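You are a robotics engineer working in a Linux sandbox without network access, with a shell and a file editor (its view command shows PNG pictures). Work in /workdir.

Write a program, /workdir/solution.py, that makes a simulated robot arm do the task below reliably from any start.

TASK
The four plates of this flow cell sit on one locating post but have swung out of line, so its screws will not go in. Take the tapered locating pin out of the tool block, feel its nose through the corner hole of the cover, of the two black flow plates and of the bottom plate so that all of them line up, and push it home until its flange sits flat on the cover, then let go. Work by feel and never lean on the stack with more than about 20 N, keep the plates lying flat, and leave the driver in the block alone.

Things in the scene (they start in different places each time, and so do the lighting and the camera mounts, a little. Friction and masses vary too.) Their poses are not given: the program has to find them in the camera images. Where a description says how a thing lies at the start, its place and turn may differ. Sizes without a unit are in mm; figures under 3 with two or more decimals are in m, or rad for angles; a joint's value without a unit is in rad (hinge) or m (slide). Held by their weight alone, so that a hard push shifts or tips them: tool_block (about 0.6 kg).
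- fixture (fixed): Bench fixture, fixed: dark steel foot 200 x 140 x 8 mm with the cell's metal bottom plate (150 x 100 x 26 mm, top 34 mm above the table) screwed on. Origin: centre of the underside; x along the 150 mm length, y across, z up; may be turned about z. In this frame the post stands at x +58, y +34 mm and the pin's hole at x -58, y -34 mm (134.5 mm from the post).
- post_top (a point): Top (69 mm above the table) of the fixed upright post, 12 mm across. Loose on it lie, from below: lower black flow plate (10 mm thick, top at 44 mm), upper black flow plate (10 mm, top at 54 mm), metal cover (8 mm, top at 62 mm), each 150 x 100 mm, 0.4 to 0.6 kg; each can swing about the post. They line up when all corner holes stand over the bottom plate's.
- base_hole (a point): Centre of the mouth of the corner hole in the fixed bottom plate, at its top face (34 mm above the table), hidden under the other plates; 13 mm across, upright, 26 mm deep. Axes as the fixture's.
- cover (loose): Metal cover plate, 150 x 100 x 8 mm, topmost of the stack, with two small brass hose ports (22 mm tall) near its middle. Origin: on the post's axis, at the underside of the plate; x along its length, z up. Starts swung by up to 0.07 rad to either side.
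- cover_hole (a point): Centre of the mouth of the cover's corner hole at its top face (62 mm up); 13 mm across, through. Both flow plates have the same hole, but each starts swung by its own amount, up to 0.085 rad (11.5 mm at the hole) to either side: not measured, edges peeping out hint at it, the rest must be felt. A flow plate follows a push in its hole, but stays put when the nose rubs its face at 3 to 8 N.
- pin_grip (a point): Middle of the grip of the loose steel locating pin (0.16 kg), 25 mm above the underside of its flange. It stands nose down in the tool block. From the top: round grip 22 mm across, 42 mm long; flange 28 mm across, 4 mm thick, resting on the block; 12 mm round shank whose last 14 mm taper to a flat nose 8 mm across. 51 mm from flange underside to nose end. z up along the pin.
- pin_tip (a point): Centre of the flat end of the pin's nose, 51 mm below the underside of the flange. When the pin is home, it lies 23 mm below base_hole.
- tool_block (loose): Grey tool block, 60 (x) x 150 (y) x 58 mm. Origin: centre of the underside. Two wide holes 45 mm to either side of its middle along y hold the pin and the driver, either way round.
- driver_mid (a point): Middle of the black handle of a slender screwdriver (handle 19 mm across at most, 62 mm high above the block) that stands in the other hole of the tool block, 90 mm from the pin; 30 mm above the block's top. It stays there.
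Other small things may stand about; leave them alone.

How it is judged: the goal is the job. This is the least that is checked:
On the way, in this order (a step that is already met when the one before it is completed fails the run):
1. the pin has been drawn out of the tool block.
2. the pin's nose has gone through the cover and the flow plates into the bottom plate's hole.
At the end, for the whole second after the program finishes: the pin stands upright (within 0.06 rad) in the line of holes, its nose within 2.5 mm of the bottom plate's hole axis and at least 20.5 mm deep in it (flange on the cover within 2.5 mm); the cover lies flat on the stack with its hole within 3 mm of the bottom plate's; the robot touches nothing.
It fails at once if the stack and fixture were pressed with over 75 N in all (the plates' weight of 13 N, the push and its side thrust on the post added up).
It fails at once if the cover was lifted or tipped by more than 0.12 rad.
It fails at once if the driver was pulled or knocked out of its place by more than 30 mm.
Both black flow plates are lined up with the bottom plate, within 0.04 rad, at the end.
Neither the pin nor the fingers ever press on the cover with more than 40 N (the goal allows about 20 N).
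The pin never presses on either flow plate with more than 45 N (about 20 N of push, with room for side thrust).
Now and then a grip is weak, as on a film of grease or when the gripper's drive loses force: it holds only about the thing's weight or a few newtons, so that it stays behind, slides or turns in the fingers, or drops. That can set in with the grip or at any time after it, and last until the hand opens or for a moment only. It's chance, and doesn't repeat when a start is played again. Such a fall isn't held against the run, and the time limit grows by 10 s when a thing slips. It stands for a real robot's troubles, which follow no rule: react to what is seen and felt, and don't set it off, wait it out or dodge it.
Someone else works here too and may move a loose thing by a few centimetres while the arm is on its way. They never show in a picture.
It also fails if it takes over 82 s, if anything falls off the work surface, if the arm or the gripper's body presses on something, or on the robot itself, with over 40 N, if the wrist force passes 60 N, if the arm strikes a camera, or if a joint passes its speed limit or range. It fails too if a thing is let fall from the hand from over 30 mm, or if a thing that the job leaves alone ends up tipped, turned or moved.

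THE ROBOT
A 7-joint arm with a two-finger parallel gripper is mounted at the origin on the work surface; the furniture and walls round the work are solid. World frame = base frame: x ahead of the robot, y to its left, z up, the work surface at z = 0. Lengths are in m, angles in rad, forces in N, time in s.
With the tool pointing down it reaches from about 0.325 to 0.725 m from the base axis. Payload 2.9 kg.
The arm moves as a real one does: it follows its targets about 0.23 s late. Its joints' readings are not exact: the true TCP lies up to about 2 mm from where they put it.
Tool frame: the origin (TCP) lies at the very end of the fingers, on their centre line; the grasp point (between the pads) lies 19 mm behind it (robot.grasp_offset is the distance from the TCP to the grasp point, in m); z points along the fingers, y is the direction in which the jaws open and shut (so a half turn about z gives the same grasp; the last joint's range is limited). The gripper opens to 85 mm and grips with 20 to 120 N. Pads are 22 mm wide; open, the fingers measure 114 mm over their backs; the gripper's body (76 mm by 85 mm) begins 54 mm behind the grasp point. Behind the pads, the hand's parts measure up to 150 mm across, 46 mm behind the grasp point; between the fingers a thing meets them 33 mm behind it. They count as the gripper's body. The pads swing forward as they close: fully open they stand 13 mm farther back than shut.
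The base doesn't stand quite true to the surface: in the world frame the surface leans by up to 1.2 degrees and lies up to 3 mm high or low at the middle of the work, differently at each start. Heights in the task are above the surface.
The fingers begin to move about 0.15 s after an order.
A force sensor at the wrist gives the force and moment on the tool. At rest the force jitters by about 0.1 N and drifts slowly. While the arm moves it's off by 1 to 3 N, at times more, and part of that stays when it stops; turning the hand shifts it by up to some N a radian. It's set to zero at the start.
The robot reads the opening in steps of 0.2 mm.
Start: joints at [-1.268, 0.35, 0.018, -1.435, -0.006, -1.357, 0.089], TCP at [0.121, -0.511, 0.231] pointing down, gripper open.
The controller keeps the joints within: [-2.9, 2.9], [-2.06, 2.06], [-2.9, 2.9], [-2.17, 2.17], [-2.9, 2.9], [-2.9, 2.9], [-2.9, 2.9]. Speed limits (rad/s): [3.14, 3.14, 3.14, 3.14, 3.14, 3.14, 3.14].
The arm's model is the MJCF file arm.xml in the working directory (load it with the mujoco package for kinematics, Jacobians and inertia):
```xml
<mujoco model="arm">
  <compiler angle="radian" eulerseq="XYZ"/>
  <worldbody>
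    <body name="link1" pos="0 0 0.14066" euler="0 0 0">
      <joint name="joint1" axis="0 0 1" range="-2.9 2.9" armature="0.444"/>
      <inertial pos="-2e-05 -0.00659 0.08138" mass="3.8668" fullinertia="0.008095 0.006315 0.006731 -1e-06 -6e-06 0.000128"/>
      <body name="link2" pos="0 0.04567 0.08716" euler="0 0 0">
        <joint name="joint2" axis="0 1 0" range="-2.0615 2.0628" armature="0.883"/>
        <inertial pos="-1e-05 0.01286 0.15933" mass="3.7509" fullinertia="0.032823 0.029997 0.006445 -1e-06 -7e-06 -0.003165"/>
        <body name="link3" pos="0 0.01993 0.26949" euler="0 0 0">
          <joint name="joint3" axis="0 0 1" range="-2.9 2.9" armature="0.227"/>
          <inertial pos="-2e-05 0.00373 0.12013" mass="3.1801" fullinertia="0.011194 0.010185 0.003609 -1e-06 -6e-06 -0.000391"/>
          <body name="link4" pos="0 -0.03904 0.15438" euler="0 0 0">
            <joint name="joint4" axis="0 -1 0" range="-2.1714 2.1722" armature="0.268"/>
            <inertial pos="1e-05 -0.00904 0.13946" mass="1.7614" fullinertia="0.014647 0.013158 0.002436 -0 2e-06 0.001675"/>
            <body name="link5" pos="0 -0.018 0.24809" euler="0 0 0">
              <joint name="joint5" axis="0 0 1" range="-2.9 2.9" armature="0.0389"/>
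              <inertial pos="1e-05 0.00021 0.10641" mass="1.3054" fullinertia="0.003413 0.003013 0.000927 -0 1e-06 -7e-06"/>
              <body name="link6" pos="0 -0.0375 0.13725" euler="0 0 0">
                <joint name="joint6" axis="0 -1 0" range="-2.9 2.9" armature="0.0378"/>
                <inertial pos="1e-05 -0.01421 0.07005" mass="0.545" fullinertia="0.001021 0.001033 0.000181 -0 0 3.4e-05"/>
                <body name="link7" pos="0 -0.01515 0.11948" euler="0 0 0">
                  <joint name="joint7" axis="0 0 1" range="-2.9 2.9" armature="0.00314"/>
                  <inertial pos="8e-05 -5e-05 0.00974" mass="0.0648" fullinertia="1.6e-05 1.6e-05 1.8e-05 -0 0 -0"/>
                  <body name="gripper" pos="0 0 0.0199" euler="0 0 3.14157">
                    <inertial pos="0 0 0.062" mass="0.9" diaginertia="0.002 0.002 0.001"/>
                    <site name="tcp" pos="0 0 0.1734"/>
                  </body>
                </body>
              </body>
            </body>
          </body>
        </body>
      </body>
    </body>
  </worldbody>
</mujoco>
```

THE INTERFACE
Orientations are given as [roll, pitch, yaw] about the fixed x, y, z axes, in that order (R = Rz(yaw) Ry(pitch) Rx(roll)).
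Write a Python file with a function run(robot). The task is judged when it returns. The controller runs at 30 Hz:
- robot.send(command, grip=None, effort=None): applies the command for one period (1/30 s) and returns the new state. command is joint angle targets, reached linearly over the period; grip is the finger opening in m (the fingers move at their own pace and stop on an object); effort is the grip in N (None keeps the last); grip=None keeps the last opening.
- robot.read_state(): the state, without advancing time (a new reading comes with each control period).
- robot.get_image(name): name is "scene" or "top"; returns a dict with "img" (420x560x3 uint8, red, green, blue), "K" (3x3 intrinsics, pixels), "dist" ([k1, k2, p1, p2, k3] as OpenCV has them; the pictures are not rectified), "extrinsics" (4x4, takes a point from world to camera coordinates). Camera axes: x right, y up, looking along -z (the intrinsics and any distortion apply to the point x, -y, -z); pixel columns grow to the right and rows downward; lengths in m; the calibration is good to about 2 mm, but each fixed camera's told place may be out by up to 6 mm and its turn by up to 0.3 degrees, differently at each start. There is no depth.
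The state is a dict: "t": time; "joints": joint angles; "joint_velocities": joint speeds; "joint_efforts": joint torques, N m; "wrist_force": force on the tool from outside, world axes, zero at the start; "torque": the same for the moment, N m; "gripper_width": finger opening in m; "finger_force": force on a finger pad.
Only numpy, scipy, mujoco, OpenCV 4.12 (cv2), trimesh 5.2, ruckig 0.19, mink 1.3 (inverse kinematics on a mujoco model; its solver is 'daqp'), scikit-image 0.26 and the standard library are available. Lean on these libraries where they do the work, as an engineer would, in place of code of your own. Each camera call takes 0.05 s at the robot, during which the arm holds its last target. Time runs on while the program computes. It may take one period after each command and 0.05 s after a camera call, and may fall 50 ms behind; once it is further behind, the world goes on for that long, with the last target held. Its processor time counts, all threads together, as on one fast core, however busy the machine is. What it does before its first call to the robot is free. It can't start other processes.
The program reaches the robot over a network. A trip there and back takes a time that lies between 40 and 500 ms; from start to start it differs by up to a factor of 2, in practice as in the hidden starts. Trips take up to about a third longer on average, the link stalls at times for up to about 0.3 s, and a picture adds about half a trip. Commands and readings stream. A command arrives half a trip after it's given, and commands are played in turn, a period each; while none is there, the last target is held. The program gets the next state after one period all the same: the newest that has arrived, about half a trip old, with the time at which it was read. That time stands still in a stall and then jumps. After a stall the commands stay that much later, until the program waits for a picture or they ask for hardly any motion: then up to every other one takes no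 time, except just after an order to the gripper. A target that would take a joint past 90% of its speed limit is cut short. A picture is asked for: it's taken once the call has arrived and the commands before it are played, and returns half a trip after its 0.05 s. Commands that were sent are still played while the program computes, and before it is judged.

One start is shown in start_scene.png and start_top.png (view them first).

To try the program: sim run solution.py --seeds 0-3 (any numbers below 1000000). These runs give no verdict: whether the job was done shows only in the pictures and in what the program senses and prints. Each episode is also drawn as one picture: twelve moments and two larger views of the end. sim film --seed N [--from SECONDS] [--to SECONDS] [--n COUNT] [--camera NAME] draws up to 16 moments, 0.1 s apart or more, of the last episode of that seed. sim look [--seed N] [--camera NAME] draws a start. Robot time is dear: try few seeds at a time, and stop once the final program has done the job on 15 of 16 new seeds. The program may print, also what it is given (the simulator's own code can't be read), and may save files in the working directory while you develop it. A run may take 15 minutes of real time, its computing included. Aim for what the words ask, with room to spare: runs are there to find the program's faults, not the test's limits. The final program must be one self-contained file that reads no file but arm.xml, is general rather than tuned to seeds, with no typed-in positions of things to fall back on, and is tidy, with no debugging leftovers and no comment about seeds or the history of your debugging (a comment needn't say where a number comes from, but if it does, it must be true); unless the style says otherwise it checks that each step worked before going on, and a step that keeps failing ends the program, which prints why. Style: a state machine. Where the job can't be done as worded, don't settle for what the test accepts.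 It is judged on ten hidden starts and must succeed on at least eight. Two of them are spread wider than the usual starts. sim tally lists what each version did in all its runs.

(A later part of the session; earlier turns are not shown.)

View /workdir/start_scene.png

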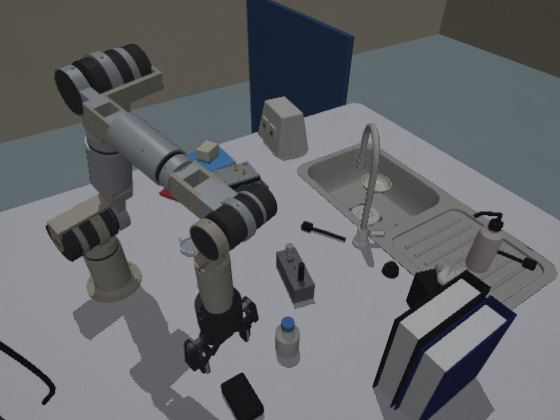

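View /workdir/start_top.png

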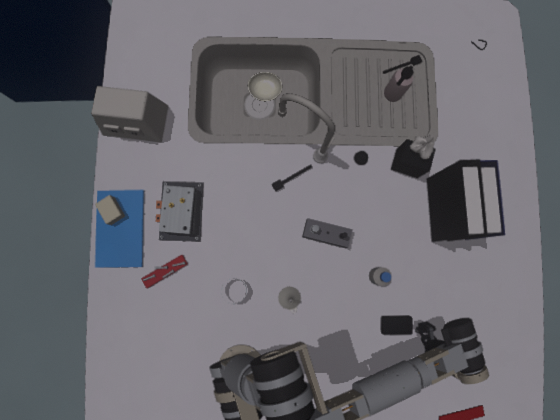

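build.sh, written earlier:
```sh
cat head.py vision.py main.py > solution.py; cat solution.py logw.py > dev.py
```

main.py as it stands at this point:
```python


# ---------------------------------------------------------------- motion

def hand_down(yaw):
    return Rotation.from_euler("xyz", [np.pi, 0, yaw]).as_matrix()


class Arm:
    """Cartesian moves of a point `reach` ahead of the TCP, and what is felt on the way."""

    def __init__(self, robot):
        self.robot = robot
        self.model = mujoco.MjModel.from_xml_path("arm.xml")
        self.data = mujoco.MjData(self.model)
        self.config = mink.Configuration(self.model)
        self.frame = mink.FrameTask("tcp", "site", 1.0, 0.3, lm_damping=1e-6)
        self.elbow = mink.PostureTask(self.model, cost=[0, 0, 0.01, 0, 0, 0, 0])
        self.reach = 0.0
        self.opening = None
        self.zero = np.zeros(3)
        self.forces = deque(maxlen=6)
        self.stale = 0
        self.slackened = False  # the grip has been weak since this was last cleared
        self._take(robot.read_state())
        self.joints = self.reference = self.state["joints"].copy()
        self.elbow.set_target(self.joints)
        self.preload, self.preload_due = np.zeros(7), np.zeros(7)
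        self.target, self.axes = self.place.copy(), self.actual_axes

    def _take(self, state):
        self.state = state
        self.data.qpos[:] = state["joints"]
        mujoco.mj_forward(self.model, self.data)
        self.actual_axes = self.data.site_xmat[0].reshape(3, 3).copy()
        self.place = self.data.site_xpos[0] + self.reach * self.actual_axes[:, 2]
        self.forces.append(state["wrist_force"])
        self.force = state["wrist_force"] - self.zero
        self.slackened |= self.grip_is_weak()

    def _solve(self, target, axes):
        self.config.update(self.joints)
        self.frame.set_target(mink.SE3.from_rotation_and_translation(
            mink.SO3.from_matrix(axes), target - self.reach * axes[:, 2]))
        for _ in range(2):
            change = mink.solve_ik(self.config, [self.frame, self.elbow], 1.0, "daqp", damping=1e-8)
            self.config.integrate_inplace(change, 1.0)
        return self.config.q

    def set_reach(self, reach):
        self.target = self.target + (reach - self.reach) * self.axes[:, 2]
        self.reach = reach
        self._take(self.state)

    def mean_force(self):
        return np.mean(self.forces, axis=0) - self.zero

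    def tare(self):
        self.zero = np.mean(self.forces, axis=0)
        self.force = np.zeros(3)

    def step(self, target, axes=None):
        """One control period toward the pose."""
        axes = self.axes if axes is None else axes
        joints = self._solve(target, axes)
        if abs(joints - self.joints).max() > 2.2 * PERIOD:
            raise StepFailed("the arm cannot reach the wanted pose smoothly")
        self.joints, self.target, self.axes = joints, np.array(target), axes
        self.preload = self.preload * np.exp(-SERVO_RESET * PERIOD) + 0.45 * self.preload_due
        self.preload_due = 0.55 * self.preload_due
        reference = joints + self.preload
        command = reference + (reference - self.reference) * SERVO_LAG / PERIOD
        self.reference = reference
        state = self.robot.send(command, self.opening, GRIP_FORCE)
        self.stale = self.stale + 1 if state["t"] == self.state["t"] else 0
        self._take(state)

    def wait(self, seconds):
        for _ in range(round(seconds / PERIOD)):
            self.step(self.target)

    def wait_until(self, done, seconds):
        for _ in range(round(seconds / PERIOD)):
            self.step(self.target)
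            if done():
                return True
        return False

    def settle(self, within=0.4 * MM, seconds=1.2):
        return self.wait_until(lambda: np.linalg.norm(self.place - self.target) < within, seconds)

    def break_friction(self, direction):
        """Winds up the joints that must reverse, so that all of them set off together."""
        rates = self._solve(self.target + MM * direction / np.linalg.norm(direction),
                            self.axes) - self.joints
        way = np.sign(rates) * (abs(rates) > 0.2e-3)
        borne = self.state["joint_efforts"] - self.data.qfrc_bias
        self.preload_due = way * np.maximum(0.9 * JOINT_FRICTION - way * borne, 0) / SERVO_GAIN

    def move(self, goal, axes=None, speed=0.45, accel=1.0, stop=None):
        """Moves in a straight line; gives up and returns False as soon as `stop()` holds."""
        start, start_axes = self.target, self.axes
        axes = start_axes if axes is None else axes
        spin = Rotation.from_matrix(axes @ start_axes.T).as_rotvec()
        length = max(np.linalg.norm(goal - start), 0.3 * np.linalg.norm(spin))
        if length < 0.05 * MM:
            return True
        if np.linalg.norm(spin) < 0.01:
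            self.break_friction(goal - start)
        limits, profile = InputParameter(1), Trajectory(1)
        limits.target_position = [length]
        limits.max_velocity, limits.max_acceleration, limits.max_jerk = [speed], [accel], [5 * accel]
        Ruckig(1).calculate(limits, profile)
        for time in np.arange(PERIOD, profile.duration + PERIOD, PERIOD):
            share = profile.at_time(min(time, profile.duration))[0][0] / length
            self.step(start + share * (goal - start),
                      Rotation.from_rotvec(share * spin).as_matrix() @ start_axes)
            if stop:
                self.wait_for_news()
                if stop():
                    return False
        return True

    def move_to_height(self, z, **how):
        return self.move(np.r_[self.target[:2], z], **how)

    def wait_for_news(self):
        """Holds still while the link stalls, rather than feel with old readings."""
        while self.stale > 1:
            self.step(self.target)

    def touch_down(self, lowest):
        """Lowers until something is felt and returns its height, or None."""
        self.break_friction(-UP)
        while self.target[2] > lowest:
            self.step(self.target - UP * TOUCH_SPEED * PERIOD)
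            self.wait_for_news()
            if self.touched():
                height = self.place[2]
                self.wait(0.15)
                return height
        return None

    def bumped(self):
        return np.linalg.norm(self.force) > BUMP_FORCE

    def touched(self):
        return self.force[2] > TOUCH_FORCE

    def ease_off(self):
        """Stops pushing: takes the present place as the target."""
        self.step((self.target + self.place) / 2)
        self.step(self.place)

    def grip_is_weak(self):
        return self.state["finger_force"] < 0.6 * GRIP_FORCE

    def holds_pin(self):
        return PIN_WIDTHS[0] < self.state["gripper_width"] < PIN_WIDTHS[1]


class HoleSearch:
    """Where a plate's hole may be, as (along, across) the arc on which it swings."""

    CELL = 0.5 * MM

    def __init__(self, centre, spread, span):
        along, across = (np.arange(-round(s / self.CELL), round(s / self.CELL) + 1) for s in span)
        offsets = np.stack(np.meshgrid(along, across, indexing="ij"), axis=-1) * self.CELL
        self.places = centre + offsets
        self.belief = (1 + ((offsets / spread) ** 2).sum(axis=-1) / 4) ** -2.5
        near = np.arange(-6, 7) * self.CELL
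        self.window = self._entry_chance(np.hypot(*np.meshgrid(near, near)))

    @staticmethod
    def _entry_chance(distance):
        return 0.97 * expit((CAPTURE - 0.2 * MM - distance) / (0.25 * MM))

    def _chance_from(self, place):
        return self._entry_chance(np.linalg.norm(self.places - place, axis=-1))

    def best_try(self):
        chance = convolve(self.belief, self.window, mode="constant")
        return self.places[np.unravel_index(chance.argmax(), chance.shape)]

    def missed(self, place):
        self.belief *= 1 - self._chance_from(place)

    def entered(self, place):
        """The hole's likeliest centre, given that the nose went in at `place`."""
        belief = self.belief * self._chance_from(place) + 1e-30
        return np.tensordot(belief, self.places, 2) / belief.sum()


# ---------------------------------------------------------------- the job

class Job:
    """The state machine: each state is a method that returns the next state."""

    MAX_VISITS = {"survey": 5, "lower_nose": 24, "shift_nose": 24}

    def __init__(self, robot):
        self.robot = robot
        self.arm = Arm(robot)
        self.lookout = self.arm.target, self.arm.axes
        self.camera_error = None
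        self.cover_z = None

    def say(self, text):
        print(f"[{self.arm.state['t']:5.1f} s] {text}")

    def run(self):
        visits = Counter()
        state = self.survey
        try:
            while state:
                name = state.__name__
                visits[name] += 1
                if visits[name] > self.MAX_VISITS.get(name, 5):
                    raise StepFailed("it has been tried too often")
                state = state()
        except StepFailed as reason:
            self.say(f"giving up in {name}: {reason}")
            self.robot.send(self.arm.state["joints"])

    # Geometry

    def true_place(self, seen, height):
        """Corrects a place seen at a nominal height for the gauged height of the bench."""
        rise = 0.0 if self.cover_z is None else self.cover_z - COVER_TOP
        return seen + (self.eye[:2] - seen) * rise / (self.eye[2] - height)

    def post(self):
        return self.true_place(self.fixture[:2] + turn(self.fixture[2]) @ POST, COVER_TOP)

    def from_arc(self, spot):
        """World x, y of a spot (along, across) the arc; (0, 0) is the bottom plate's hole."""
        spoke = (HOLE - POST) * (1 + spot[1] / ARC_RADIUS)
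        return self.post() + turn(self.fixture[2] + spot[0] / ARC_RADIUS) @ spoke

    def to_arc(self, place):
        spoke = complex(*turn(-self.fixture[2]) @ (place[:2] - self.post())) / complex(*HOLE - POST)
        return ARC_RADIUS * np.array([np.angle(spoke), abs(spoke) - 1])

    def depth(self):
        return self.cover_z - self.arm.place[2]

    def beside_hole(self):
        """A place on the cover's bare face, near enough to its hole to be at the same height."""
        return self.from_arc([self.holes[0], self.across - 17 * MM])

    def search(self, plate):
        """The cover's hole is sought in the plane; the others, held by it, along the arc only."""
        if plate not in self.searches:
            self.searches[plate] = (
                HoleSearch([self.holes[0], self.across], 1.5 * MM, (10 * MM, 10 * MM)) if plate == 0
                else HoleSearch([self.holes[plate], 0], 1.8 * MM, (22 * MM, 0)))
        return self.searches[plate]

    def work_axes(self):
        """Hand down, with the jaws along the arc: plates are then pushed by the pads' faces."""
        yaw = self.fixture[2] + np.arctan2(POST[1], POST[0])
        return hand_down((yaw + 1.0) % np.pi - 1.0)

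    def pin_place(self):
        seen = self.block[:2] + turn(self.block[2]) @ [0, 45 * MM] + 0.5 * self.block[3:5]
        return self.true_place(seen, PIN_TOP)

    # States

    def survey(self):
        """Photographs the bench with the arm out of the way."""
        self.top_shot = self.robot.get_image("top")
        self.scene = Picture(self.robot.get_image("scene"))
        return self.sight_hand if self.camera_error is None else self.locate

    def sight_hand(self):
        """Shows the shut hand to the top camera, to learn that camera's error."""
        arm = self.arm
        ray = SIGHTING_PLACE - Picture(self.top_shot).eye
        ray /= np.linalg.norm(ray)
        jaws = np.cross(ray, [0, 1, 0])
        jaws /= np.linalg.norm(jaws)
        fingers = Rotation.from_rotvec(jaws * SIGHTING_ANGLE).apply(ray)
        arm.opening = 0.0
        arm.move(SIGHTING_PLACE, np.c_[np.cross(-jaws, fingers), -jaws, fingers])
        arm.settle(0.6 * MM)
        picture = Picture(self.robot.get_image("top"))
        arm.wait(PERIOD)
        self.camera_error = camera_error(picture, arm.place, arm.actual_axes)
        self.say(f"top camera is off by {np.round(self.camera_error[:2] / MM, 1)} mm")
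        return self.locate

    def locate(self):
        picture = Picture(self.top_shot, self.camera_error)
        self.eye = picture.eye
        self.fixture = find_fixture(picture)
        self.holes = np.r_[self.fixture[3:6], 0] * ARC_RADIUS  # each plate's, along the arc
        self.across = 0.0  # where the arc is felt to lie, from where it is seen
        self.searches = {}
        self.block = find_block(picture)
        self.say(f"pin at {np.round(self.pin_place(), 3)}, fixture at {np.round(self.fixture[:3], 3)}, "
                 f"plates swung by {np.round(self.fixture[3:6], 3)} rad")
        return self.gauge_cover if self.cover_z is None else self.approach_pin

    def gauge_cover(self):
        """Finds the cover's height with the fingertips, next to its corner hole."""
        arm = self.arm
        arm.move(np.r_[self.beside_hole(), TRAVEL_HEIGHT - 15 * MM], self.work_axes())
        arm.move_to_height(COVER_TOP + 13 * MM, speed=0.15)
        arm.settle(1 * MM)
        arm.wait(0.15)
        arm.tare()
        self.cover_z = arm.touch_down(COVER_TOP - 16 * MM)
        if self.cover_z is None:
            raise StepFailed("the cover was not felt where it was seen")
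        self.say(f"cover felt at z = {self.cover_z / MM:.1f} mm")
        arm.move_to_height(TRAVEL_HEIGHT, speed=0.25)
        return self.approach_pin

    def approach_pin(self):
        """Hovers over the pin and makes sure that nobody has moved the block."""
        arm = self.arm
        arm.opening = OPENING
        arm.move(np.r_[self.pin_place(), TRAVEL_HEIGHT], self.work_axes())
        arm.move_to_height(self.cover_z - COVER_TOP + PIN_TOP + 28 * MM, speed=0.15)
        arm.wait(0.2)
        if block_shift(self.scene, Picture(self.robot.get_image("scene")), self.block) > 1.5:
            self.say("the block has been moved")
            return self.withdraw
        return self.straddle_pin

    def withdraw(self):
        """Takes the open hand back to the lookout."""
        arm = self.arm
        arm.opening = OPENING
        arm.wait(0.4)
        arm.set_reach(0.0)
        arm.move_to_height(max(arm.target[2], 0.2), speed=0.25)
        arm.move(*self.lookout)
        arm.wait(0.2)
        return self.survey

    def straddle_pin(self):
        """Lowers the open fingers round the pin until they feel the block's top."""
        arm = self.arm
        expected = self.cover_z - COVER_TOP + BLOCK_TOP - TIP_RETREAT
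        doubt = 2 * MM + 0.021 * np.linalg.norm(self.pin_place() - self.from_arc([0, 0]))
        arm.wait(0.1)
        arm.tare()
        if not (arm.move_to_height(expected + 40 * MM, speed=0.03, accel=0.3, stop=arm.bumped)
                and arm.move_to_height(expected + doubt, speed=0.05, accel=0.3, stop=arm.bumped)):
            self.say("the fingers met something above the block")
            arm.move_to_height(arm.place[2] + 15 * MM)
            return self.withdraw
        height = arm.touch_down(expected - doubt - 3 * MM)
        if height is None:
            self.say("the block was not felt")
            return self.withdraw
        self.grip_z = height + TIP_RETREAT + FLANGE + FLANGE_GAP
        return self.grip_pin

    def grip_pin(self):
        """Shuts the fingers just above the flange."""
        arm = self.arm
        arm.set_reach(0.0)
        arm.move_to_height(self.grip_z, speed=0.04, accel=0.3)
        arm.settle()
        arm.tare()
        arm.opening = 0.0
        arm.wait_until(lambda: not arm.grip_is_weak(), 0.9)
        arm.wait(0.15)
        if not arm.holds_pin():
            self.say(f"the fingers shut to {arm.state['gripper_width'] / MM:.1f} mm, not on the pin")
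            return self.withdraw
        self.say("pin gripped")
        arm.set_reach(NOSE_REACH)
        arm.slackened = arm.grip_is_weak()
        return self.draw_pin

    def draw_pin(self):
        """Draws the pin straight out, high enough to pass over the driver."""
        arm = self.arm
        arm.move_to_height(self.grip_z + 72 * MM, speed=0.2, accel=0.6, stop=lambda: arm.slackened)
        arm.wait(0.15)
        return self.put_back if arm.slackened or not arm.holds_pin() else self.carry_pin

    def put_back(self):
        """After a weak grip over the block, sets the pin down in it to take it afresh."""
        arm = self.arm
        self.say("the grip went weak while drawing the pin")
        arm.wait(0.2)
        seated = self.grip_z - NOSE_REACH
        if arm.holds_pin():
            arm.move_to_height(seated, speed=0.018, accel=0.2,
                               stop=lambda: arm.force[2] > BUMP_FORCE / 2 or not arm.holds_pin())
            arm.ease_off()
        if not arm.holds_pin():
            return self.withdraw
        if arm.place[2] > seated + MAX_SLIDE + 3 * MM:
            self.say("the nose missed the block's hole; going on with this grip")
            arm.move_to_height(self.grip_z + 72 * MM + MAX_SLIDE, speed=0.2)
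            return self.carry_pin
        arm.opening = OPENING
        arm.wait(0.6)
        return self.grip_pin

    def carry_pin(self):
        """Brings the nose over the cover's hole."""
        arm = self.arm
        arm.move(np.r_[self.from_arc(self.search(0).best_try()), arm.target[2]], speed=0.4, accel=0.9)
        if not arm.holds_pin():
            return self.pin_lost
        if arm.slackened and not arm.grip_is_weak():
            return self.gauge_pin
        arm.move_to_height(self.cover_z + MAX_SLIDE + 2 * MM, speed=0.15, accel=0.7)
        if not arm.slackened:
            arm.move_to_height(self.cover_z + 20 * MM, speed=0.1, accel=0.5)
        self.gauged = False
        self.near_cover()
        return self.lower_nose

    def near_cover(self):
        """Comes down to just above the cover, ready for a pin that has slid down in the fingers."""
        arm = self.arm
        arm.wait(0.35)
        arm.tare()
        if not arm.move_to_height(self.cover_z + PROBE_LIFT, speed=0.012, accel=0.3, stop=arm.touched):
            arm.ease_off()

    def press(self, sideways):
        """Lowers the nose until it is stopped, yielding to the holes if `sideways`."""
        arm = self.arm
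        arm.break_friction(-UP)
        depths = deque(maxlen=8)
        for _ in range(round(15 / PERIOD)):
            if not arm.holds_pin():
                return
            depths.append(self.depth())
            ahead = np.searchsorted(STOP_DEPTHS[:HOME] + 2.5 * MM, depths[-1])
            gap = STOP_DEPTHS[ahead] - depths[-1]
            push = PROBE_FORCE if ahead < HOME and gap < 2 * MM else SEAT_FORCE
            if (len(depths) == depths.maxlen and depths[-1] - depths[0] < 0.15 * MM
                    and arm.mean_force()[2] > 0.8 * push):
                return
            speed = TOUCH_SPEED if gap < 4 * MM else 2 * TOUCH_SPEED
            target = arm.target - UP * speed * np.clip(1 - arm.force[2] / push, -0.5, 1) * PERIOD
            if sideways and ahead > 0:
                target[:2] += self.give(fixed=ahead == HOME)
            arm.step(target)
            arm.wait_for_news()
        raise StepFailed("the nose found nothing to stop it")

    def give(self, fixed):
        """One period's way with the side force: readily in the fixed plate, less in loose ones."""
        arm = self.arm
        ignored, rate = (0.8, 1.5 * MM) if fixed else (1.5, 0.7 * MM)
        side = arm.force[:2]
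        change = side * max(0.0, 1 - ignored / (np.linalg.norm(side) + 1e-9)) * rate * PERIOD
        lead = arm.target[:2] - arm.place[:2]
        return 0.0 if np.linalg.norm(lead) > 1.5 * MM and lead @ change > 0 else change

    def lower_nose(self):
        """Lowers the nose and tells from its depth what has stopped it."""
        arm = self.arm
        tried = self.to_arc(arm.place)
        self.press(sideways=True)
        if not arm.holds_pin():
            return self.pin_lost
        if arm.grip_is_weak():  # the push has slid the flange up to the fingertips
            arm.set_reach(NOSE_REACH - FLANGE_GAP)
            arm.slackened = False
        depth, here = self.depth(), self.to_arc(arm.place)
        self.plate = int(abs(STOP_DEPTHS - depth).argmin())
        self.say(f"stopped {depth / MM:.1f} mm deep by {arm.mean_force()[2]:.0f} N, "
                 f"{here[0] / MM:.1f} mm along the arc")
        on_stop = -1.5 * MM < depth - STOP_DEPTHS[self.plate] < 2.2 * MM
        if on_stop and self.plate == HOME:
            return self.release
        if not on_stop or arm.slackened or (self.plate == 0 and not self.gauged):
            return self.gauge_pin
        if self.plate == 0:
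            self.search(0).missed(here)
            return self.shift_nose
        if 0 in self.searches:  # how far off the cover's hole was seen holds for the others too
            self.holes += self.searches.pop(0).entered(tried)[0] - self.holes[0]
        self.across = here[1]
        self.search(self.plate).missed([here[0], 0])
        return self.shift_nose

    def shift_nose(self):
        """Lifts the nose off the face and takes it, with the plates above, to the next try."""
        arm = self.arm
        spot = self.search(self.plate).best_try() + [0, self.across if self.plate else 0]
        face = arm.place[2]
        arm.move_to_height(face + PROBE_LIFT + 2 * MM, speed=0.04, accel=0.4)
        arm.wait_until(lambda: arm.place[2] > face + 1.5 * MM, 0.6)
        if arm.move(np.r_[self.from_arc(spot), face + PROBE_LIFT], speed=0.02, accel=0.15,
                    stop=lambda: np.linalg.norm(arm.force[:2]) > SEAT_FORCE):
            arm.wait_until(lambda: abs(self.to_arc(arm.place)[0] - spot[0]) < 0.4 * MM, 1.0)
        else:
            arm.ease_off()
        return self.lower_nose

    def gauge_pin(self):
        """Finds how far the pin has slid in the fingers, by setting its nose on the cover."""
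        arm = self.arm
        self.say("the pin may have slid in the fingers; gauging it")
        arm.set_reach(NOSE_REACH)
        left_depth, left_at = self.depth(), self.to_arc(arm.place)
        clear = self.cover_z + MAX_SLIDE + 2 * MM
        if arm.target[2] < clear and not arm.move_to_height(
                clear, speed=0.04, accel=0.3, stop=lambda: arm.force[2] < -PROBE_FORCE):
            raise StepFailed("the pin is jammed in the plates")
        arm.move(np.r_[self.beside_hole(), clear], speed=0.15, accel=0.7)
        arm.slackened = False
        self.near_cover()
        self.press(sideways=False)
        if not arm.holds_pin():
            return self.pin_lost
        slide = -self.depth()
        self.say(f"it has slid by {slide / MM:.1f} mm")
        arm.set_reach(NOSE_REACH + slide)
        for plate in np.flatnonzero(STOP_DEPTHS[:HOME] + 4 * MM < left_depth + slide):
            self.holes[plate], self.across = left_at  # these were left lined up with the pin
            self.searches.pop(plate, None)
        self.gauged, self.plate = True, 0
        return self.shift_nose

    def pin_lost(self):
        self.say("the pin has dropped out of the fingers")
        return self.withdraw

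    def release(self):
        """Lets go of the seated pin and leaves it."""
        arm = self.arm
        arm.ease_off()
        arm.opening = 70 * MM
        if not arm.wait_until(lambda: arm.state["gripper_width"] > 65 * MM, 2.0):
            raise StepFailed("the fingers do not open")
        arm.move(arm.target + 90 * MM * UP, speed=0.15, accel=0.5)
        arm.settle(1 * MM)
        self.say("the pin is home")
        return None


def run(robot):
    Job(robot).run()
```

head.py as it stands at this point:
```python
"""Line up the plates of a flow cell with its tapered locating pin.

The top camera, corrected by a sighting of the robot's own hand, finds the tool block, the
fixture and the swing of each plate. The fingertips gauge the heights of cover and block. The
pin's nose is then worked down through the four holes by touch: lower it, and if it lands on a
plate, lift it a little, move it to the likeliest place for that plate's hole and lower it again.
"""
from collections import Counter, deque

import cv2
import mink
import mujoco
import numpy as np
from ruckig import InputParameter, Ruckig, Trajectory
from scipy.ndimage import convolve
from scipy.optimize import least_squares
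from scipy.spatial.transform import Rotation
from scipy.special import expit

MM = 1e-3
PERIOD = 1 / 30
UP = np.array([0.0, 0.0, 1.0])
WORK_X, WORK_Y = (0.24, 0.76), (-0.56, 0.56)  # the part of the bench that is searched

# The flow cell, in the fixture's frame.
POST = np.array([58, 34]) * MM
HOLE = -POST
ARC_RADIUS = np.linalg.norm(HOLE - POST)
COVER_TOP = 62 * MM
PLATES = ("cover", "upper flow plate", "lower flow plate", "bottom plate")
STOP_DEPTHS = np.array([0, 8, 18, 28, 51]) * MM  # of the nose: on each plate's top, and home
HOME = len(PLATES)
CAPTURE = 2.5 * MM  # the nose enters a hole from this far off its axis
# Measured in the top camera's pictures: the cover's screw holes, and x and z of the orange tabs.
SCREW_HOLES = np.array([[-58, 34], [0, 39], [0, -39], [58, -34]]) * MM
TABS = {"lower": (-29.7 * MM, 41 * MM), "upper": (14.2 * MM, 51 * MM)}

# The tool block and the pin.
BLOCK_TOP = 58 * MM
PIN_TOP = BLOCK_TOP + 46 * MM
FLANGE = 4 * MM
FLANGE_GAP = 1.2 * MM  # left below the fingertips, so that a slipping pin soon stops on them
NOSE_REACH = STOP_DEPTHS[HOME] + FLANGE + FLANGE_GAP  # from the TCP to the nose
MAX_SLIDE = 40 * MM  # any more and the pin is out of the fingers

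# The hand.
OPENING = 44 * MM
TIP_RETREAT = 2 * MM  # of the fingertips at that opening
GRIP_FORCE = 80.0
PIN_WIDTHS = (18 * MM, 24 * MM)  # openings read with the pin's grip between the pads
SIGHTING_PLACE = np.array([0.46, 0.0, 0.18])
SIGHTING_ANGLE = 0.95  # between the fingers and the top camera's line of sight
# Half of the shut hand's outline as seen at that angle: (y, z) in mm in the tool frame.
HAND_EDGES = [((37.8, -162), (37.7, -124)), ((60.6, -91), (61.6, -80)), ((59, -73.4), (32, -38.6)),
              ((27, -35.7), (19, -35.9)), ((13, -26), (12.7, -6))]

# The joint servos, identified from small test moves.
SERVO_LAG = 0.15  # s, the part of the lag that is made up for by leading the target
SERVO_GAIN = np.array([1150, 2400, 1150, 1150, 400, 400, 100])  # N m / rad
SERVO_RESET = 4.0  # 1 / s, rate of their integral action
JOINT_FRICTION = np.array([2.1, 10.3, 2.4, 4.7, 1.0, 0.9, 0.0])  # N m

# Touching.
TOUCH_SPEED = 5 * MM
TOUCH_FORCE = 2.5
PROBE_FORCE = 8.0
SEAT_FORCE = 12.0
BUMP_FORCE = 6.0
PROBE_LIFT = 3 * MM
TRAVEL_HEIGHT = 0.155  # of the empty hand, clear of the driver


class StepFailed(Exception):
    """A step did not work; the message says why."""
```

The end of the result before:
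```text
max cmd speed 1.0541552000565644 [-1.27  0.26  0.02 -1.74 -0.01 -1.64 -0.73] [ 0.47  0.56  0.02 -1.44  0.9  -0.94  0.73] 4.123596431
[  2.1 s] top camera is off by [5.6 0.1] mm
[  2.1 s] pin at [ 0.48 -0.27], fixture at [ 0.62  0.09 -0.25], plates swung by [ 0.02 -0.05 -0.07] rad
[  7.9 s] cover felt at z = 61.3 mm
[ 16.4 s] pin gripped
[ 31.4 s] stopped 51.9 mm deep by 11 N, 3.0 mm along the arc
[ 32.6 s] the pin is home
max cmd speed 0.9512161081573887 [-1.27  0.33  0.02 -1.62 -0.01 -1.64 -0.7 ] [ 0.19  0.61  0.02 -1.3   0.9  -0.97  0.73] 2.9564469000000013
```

```bash
cd /workdir; python - <<'E'
s=open('main.py').read()
s=s.replace("""            if stop:
                self.wait_for_news()
                if stop():
                    return False
""","""            if stop and speed <= FEELING_SPEED:
                self.wait_for_news()
            if stop and stop():
                return False
""").replace("72 * MM, speed=0.2, accel=0.6, stop","72 * MM, speed=0.17, accel=0.6, stop")
open('main.py','w').write(s)
s=open('head.py').read().replace("TOUCH_FORCE =","FEELING_SPEED = 50 * MM  # guarded moves up to this speed pause while the link stalls\nTOUCH_FORCE =");open('head.py','w').write(s)
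E
sh build.sh; sim run dev.py --seeds 12-21 | grep -v drawn
```

```text
seed 12: ran (44.43 s, 1.33 s of it while the program computed)
  peaks (forces smoothed over 0.04 s; joint_speed as a share of its limit): {'wrist_N': 11.25, 'joint_speed': 0.27}
  printed:
    [  3.2 s] top camera is off by [0.6 4.1] mm
    [  3.2 s] pin at [ 0.559 -0.24 ], fixture at [ 0.591  0.049 -0.192], plates swung by [-0.01   0.009 -0.064] rad
    [ 11.4 s] cover felt at z = 62.5 mm
    [ 20.7 s] pin gripped
    [ 30.7 s] stopped 17.9 mm deep by 8 N, -1.3 mm along the arc
    [ 34.9 s] stopped 27.9 mm deep by 7 N, -8.1 mm along the arc
    [ 41.0 s] stopped 50.7 mm deep by 10 N, -0.4 mm along the arc
    [ 42.7 s] the pin is home
    data/r121865.pkl
seed 13: ran (59.48 s, 1.19 s of it while the program computed)
  peaks (forces smoothed over 0.04 s; joint_speed as a share of its limit): {'wrist_N': 14.25, 'joint_speed': 0.28}
  printed:
    [  3.3 s] top camera is off by [4.3 1.2] mm
    [  3.3 s] pin at [ 0.53  -0.302], fixture at [ 0.561  0.213 -0.149], plates swung by [-0.006  0.067 -0.08 ] rad
    [  9.9 s] cover felt at z = 63.7 mm
    [ 21.4 s] pin gripped
    [ 29.7 s] stopped 2.7 mm deep by 10 N, -0.5 mm along the arc
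    [ 29.7 s] the pin may have slid in the fingers; gauging it
    [ 35.8 s] it has slid by 5.2 mm
    [ 40.7 s] stopped 7.9 mm deep by 9 N, -0.4 mm along the arc
    [ 44.7 s] stopped 17.9 mm deep by 6 N, 8.9 mm along the arc
    [ 49.0 s] stopped 27.6 mm deep by 7 N, -10.4 mm along the arc
    [ 55.8 s] stopped 50.6 mm deep by 10 N, 1.5 mm along the arc
    [ 57.5 s] the pin is home
    data/r85782.pkl
seed 14: ran (48.04 s, 1.43 s of it while the program computed)
  peaks (forces smoothed over 0.04 s; joint_speed as a share of its limit): {'wrist_N': 12.7, 'joint_speed': 0.29}
  printed:
    [  3.1 s] top camera is off by [-0.5  7. ] mm
    [  3.1 s] pin at [ 0.394 -0.21 ], fixture at [0.605 0.054 0.222], plates swung by [-0.003 -0.078  0.041] rad
    [ 11.8 s] cover felt at z = 61.6 mm
    [ 20.6 s] pin gripped
    [ 28.9 s] stopped 7.7 mm deep by 7 N, -0.4 mm along the arc
    [ 33.1 s] stopped 17.7 mm deep by 7 N, -10.3 mm along the arc
    [ 37.5 s] stopped 27.7 mm deep by 8 N, 5.3 mm along the arc
    [ 43.5 s] stopped 50.5 mm deep by 10 N, 0.8 mm along the arc
    [ 46.4 s] the pin is home
    data/r86775.pkl
seed 15: ran (47.48 s, 1.22 s of it while the program computed)
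  peaks (forces smoothed over 0.04 s; joint_speed as a share of its limit): {'wrist_N': 9.73, 'joint_speed': 0.3}
  printed:
    [  3.1 s] top camera is off by [0.6 2.2] mm
    [  3.1 s] pin at [ 0.379 -0.363], fixture at [ 0.587  0.117 -0.276], plates swung by [ 0.062  0.076 -0.02 ] rad
    [ 10.0 s] cover felt at z = 62.9 mm
    [ 22.6 s] pin gripped
    [ 33.1 s] stopped 17.8 mm deep by 7 N, 9.5 mm along the arc
    [ 37.5 s] stopped 27.8 mm deep by 8 N, -1.7 mm along the arc
    [ 44.1 s] stopped 50.5 mm deep by 10 N, 2.6 mm along the arc
    [ 45.8 s] the pin is home
    data/r92499.pkl
seed 16: ran (43.89 s, 1.25 s of it while the program computed)
  peaks (forces smoothed over 0.04 s; joint_speed as a share of its limit): {'wrist_N': 13.83, 'joint_speed': 0.32}
  printed:
    [  3.2 s] top camera is off by [-2.6 -5.8] mm
    [  3.2 s] pin at [ 0.373 -0.263], fixture at [ 0.606  0.12  -0.089], plates swung by [0.065 0.035 0.065] rad
    [ 11.3 s] cover felt at z = 62.9 mm
    [ 21.2 s] pin gripped
    [ 33.4 s] stopped 27.5 mm deep by 7 N, 8.7 mm along the arc
    [ 40.2 s] stopped 50.5 mm deep by 10 N, 0.9 mm along the arc
    [ 42.1 s] the pin is home
    data/r101737.pkl
seed 17: ran (42.23 s, 0.93 s of it while the program computed)
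  peaks (forces smoothed over 0.04 s; joint_speed as a share of its limit): {'wrist_N': 10.47, 'joint_speed': 0.28}
  printed:
    [  3.4 s] top camera is off by [-4.9  2.1] mm
    [  3.4 s] pin at [ 0.5  -0.25], fixture at [ 0.608  0.091 -0.082], plates swung by [-0.058  0.021  0.021] rad
    [  9.7 s] cover felt at z = 66.3 mm
    [ 20.6 s] pin gripped
    [ 29.0 s] stopped 7.8 mm deep by 7 N, -7.2 mm along the arc
    [ 38.5 s] stopped 50.8 mm deep by 10 N, 2.8 mm along the arc
    [ 40.4 s] the pin is home
    data/r89725.pkl
seed 18: ran (45.42 s, 1.32 s of it while the program computed)
  peaks (forces smoothed over 0.04 s; joint_speed as a share of its limit): {'wrist_N': 10.2, 'joint_speed': 0.28}
  printed:
    [  3.5 s] top camera is off by [2.4 3.1] mm
    [  3.5 s] pin at [ 0.457 -0.089], fixture at [ 0.586  0.192 -0.246], plates swung by [-0.068  0.039  0.003] rad
    [ 11.2 s] cover felt at z = 65.6 mm
    [ 20.5 s] pin gripped
    [ 28.9 s] stopped 8.1 mm deep by 7 N, -9.2 mm along the arc
    [ 35.6 s] stopped 28.7 mm deep by 8 N, 4.8 mm along the arc
    [ 41.8 s] stopped 51.0 mm deep by 10 N, 0.8 mm along the arc
    [ 43.6 s] the pin is home
    data/r85137.pkl
seed 19: ran (42.78 s, 1.42 s of it while the program computed)
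  peaks (forces smoothed over 0.04 s; joint_speed as a share of its limit): {'wrist_N': 11.19, 'joint_speed': 0.31}
  printed:
    [  3.3 s] top camera is off by [3.4 6.8] mm
    [  3.3 s] pin at [ 0.403 -0.21 ], fixture at [ 0.582  0.152 -0.26 ], plates swung by [0.018 0.001 0.012] rad
    [ 10.0 s] cover felt at z = 64.9 mm
    [ 20.5 s] pin gripped
    [ 20.7 s] the grip went weak while drawing the pin
    [ 22.9 s] pin gripped
    [ 38.0 s] stopped 51.3 mm deep by 10 N, 1.5 mm along the arc
    [ 41.0 s] the pin is home
    data/r94119.pkl
seed 20: stopped at 82.00 s: out of time (82.0 s, 1.28 s of it while the program computed)
  peaks (forces smoothed over 0.04 s; joint_speed as a share of its limit): {'wrist_N': 9.29, 'joint_speed': 0.31}
  printed:
    [  3.8 s] top camera is off by [-1.  -7.3] mm
    [  3.8 s] pin at [ 0.428 -0.295], fixture at [0.577 0.184 0.019], plates swung by [ 0.041  0.104 -0.081] rad
    [ 12.7 s] cover felt at z = 60.1 mm
    [ 21.9 s] pin gripped
    [ 22.2 s] the grip went weak while drawing the pin
    [ 24.5 s] pin gripped
    [ 33.3 s] stopped 7.8 mm deep by 7 N, 5.8 mm along the arc
    [ 36.0 s] stopped 7.7 mm deep by 7 N, 14.4 mm along the arc
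    [ 38.3 s] stopped 7.7 mm deep by 6 N, 11.2 mm along the arc
    [ 40.8 s] stopped 7.9 mm deep by 8 N, 18.2 mm along the arc
    [ 43.2 s] stopped 7.7 mm deep by 8 N, 15.2 mm along the arc
    [ 45.4 s] stopped 7.7 mm deep by 7 N, 9.9 mm along the arc
    [ 49.6 s] stopped 17.5 mm deep by 7 N, 22.7 mm along the arc
    [ 53.3 s] stopped 18.1 mm deep by 7 N, -11.4 mm along the arc
    [ 56.4 s] stopped 18.0 mm deep by 7 N, -8.0 mm along the arc
    [ 58.7 s] stopped 18.1 mm deep by 7 N, -14.7 mm along the arc
    [ 61.1 s] stopped 18.0 mm deep by 7 N, -3.9 mm along the arc
    [ 63.4 s] stopped 18.1 mm deep by 7 N, -10.9 mm along the arc
    [ 65.7 s] stopped 18.2 mm deep by 7 N, -18.8 mm along the arc
    [ 68.2 s] stopped 18.0 mm deep by 7 N, -6.7 mm along the arc
    [ 70.7 s] stopped 18.2 mm deep by 7 N, -15.0 mm along the arc
    [ 73.3 s] stopped 17.9 mm deep by 7 N, 0.4 mm along the arc
    [ 76.5 s] stopped 18.3 mm deep by 7 N, -23.1 mm along the arc
    [ 79.1 s] stopped 18.1 mm deep by 7 N, -10.6 mm along the arc
    [ 81.9 s] stopped 17.9 mm deep by 9 N, 4.9 mm along the arc
    data/r116883.pkl
seed 21: ran (43.3 s, 1.23 s of it while the program computed)
  peaks (forces smoothed over 0.04 s; joint_speed as a share of its limit): {'wrist_N': 10.58, 'joint_speed': 0.29}
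  printed:
    [  2.9 s] top camera is off by [5.2 5.5] mm
    [  2.9 s] pin at [ 0.501 -0.311], fixture at [ 0.537  0.061 -0.248], plates swung by [ 0.027  0.018 -0.07 ] rad
    [  9.8 s] cover felt at z = 62.6 mm
    [ 18.9 s] pin gripped
    [ 29.1 s] stopped 17.6 mm deep by 7 N, 3.8 mm along the arc
    [ 33.3 s] stopped 27.6 mm deep by 7 N, -9.2 mm along the arc
    [ 39.9 s] stopped 50.5 mm deep by 10 N, 0.8 mm along the arc
    [ 41.6 s] the pin is home
    data/r124551.pkl
10 run
```

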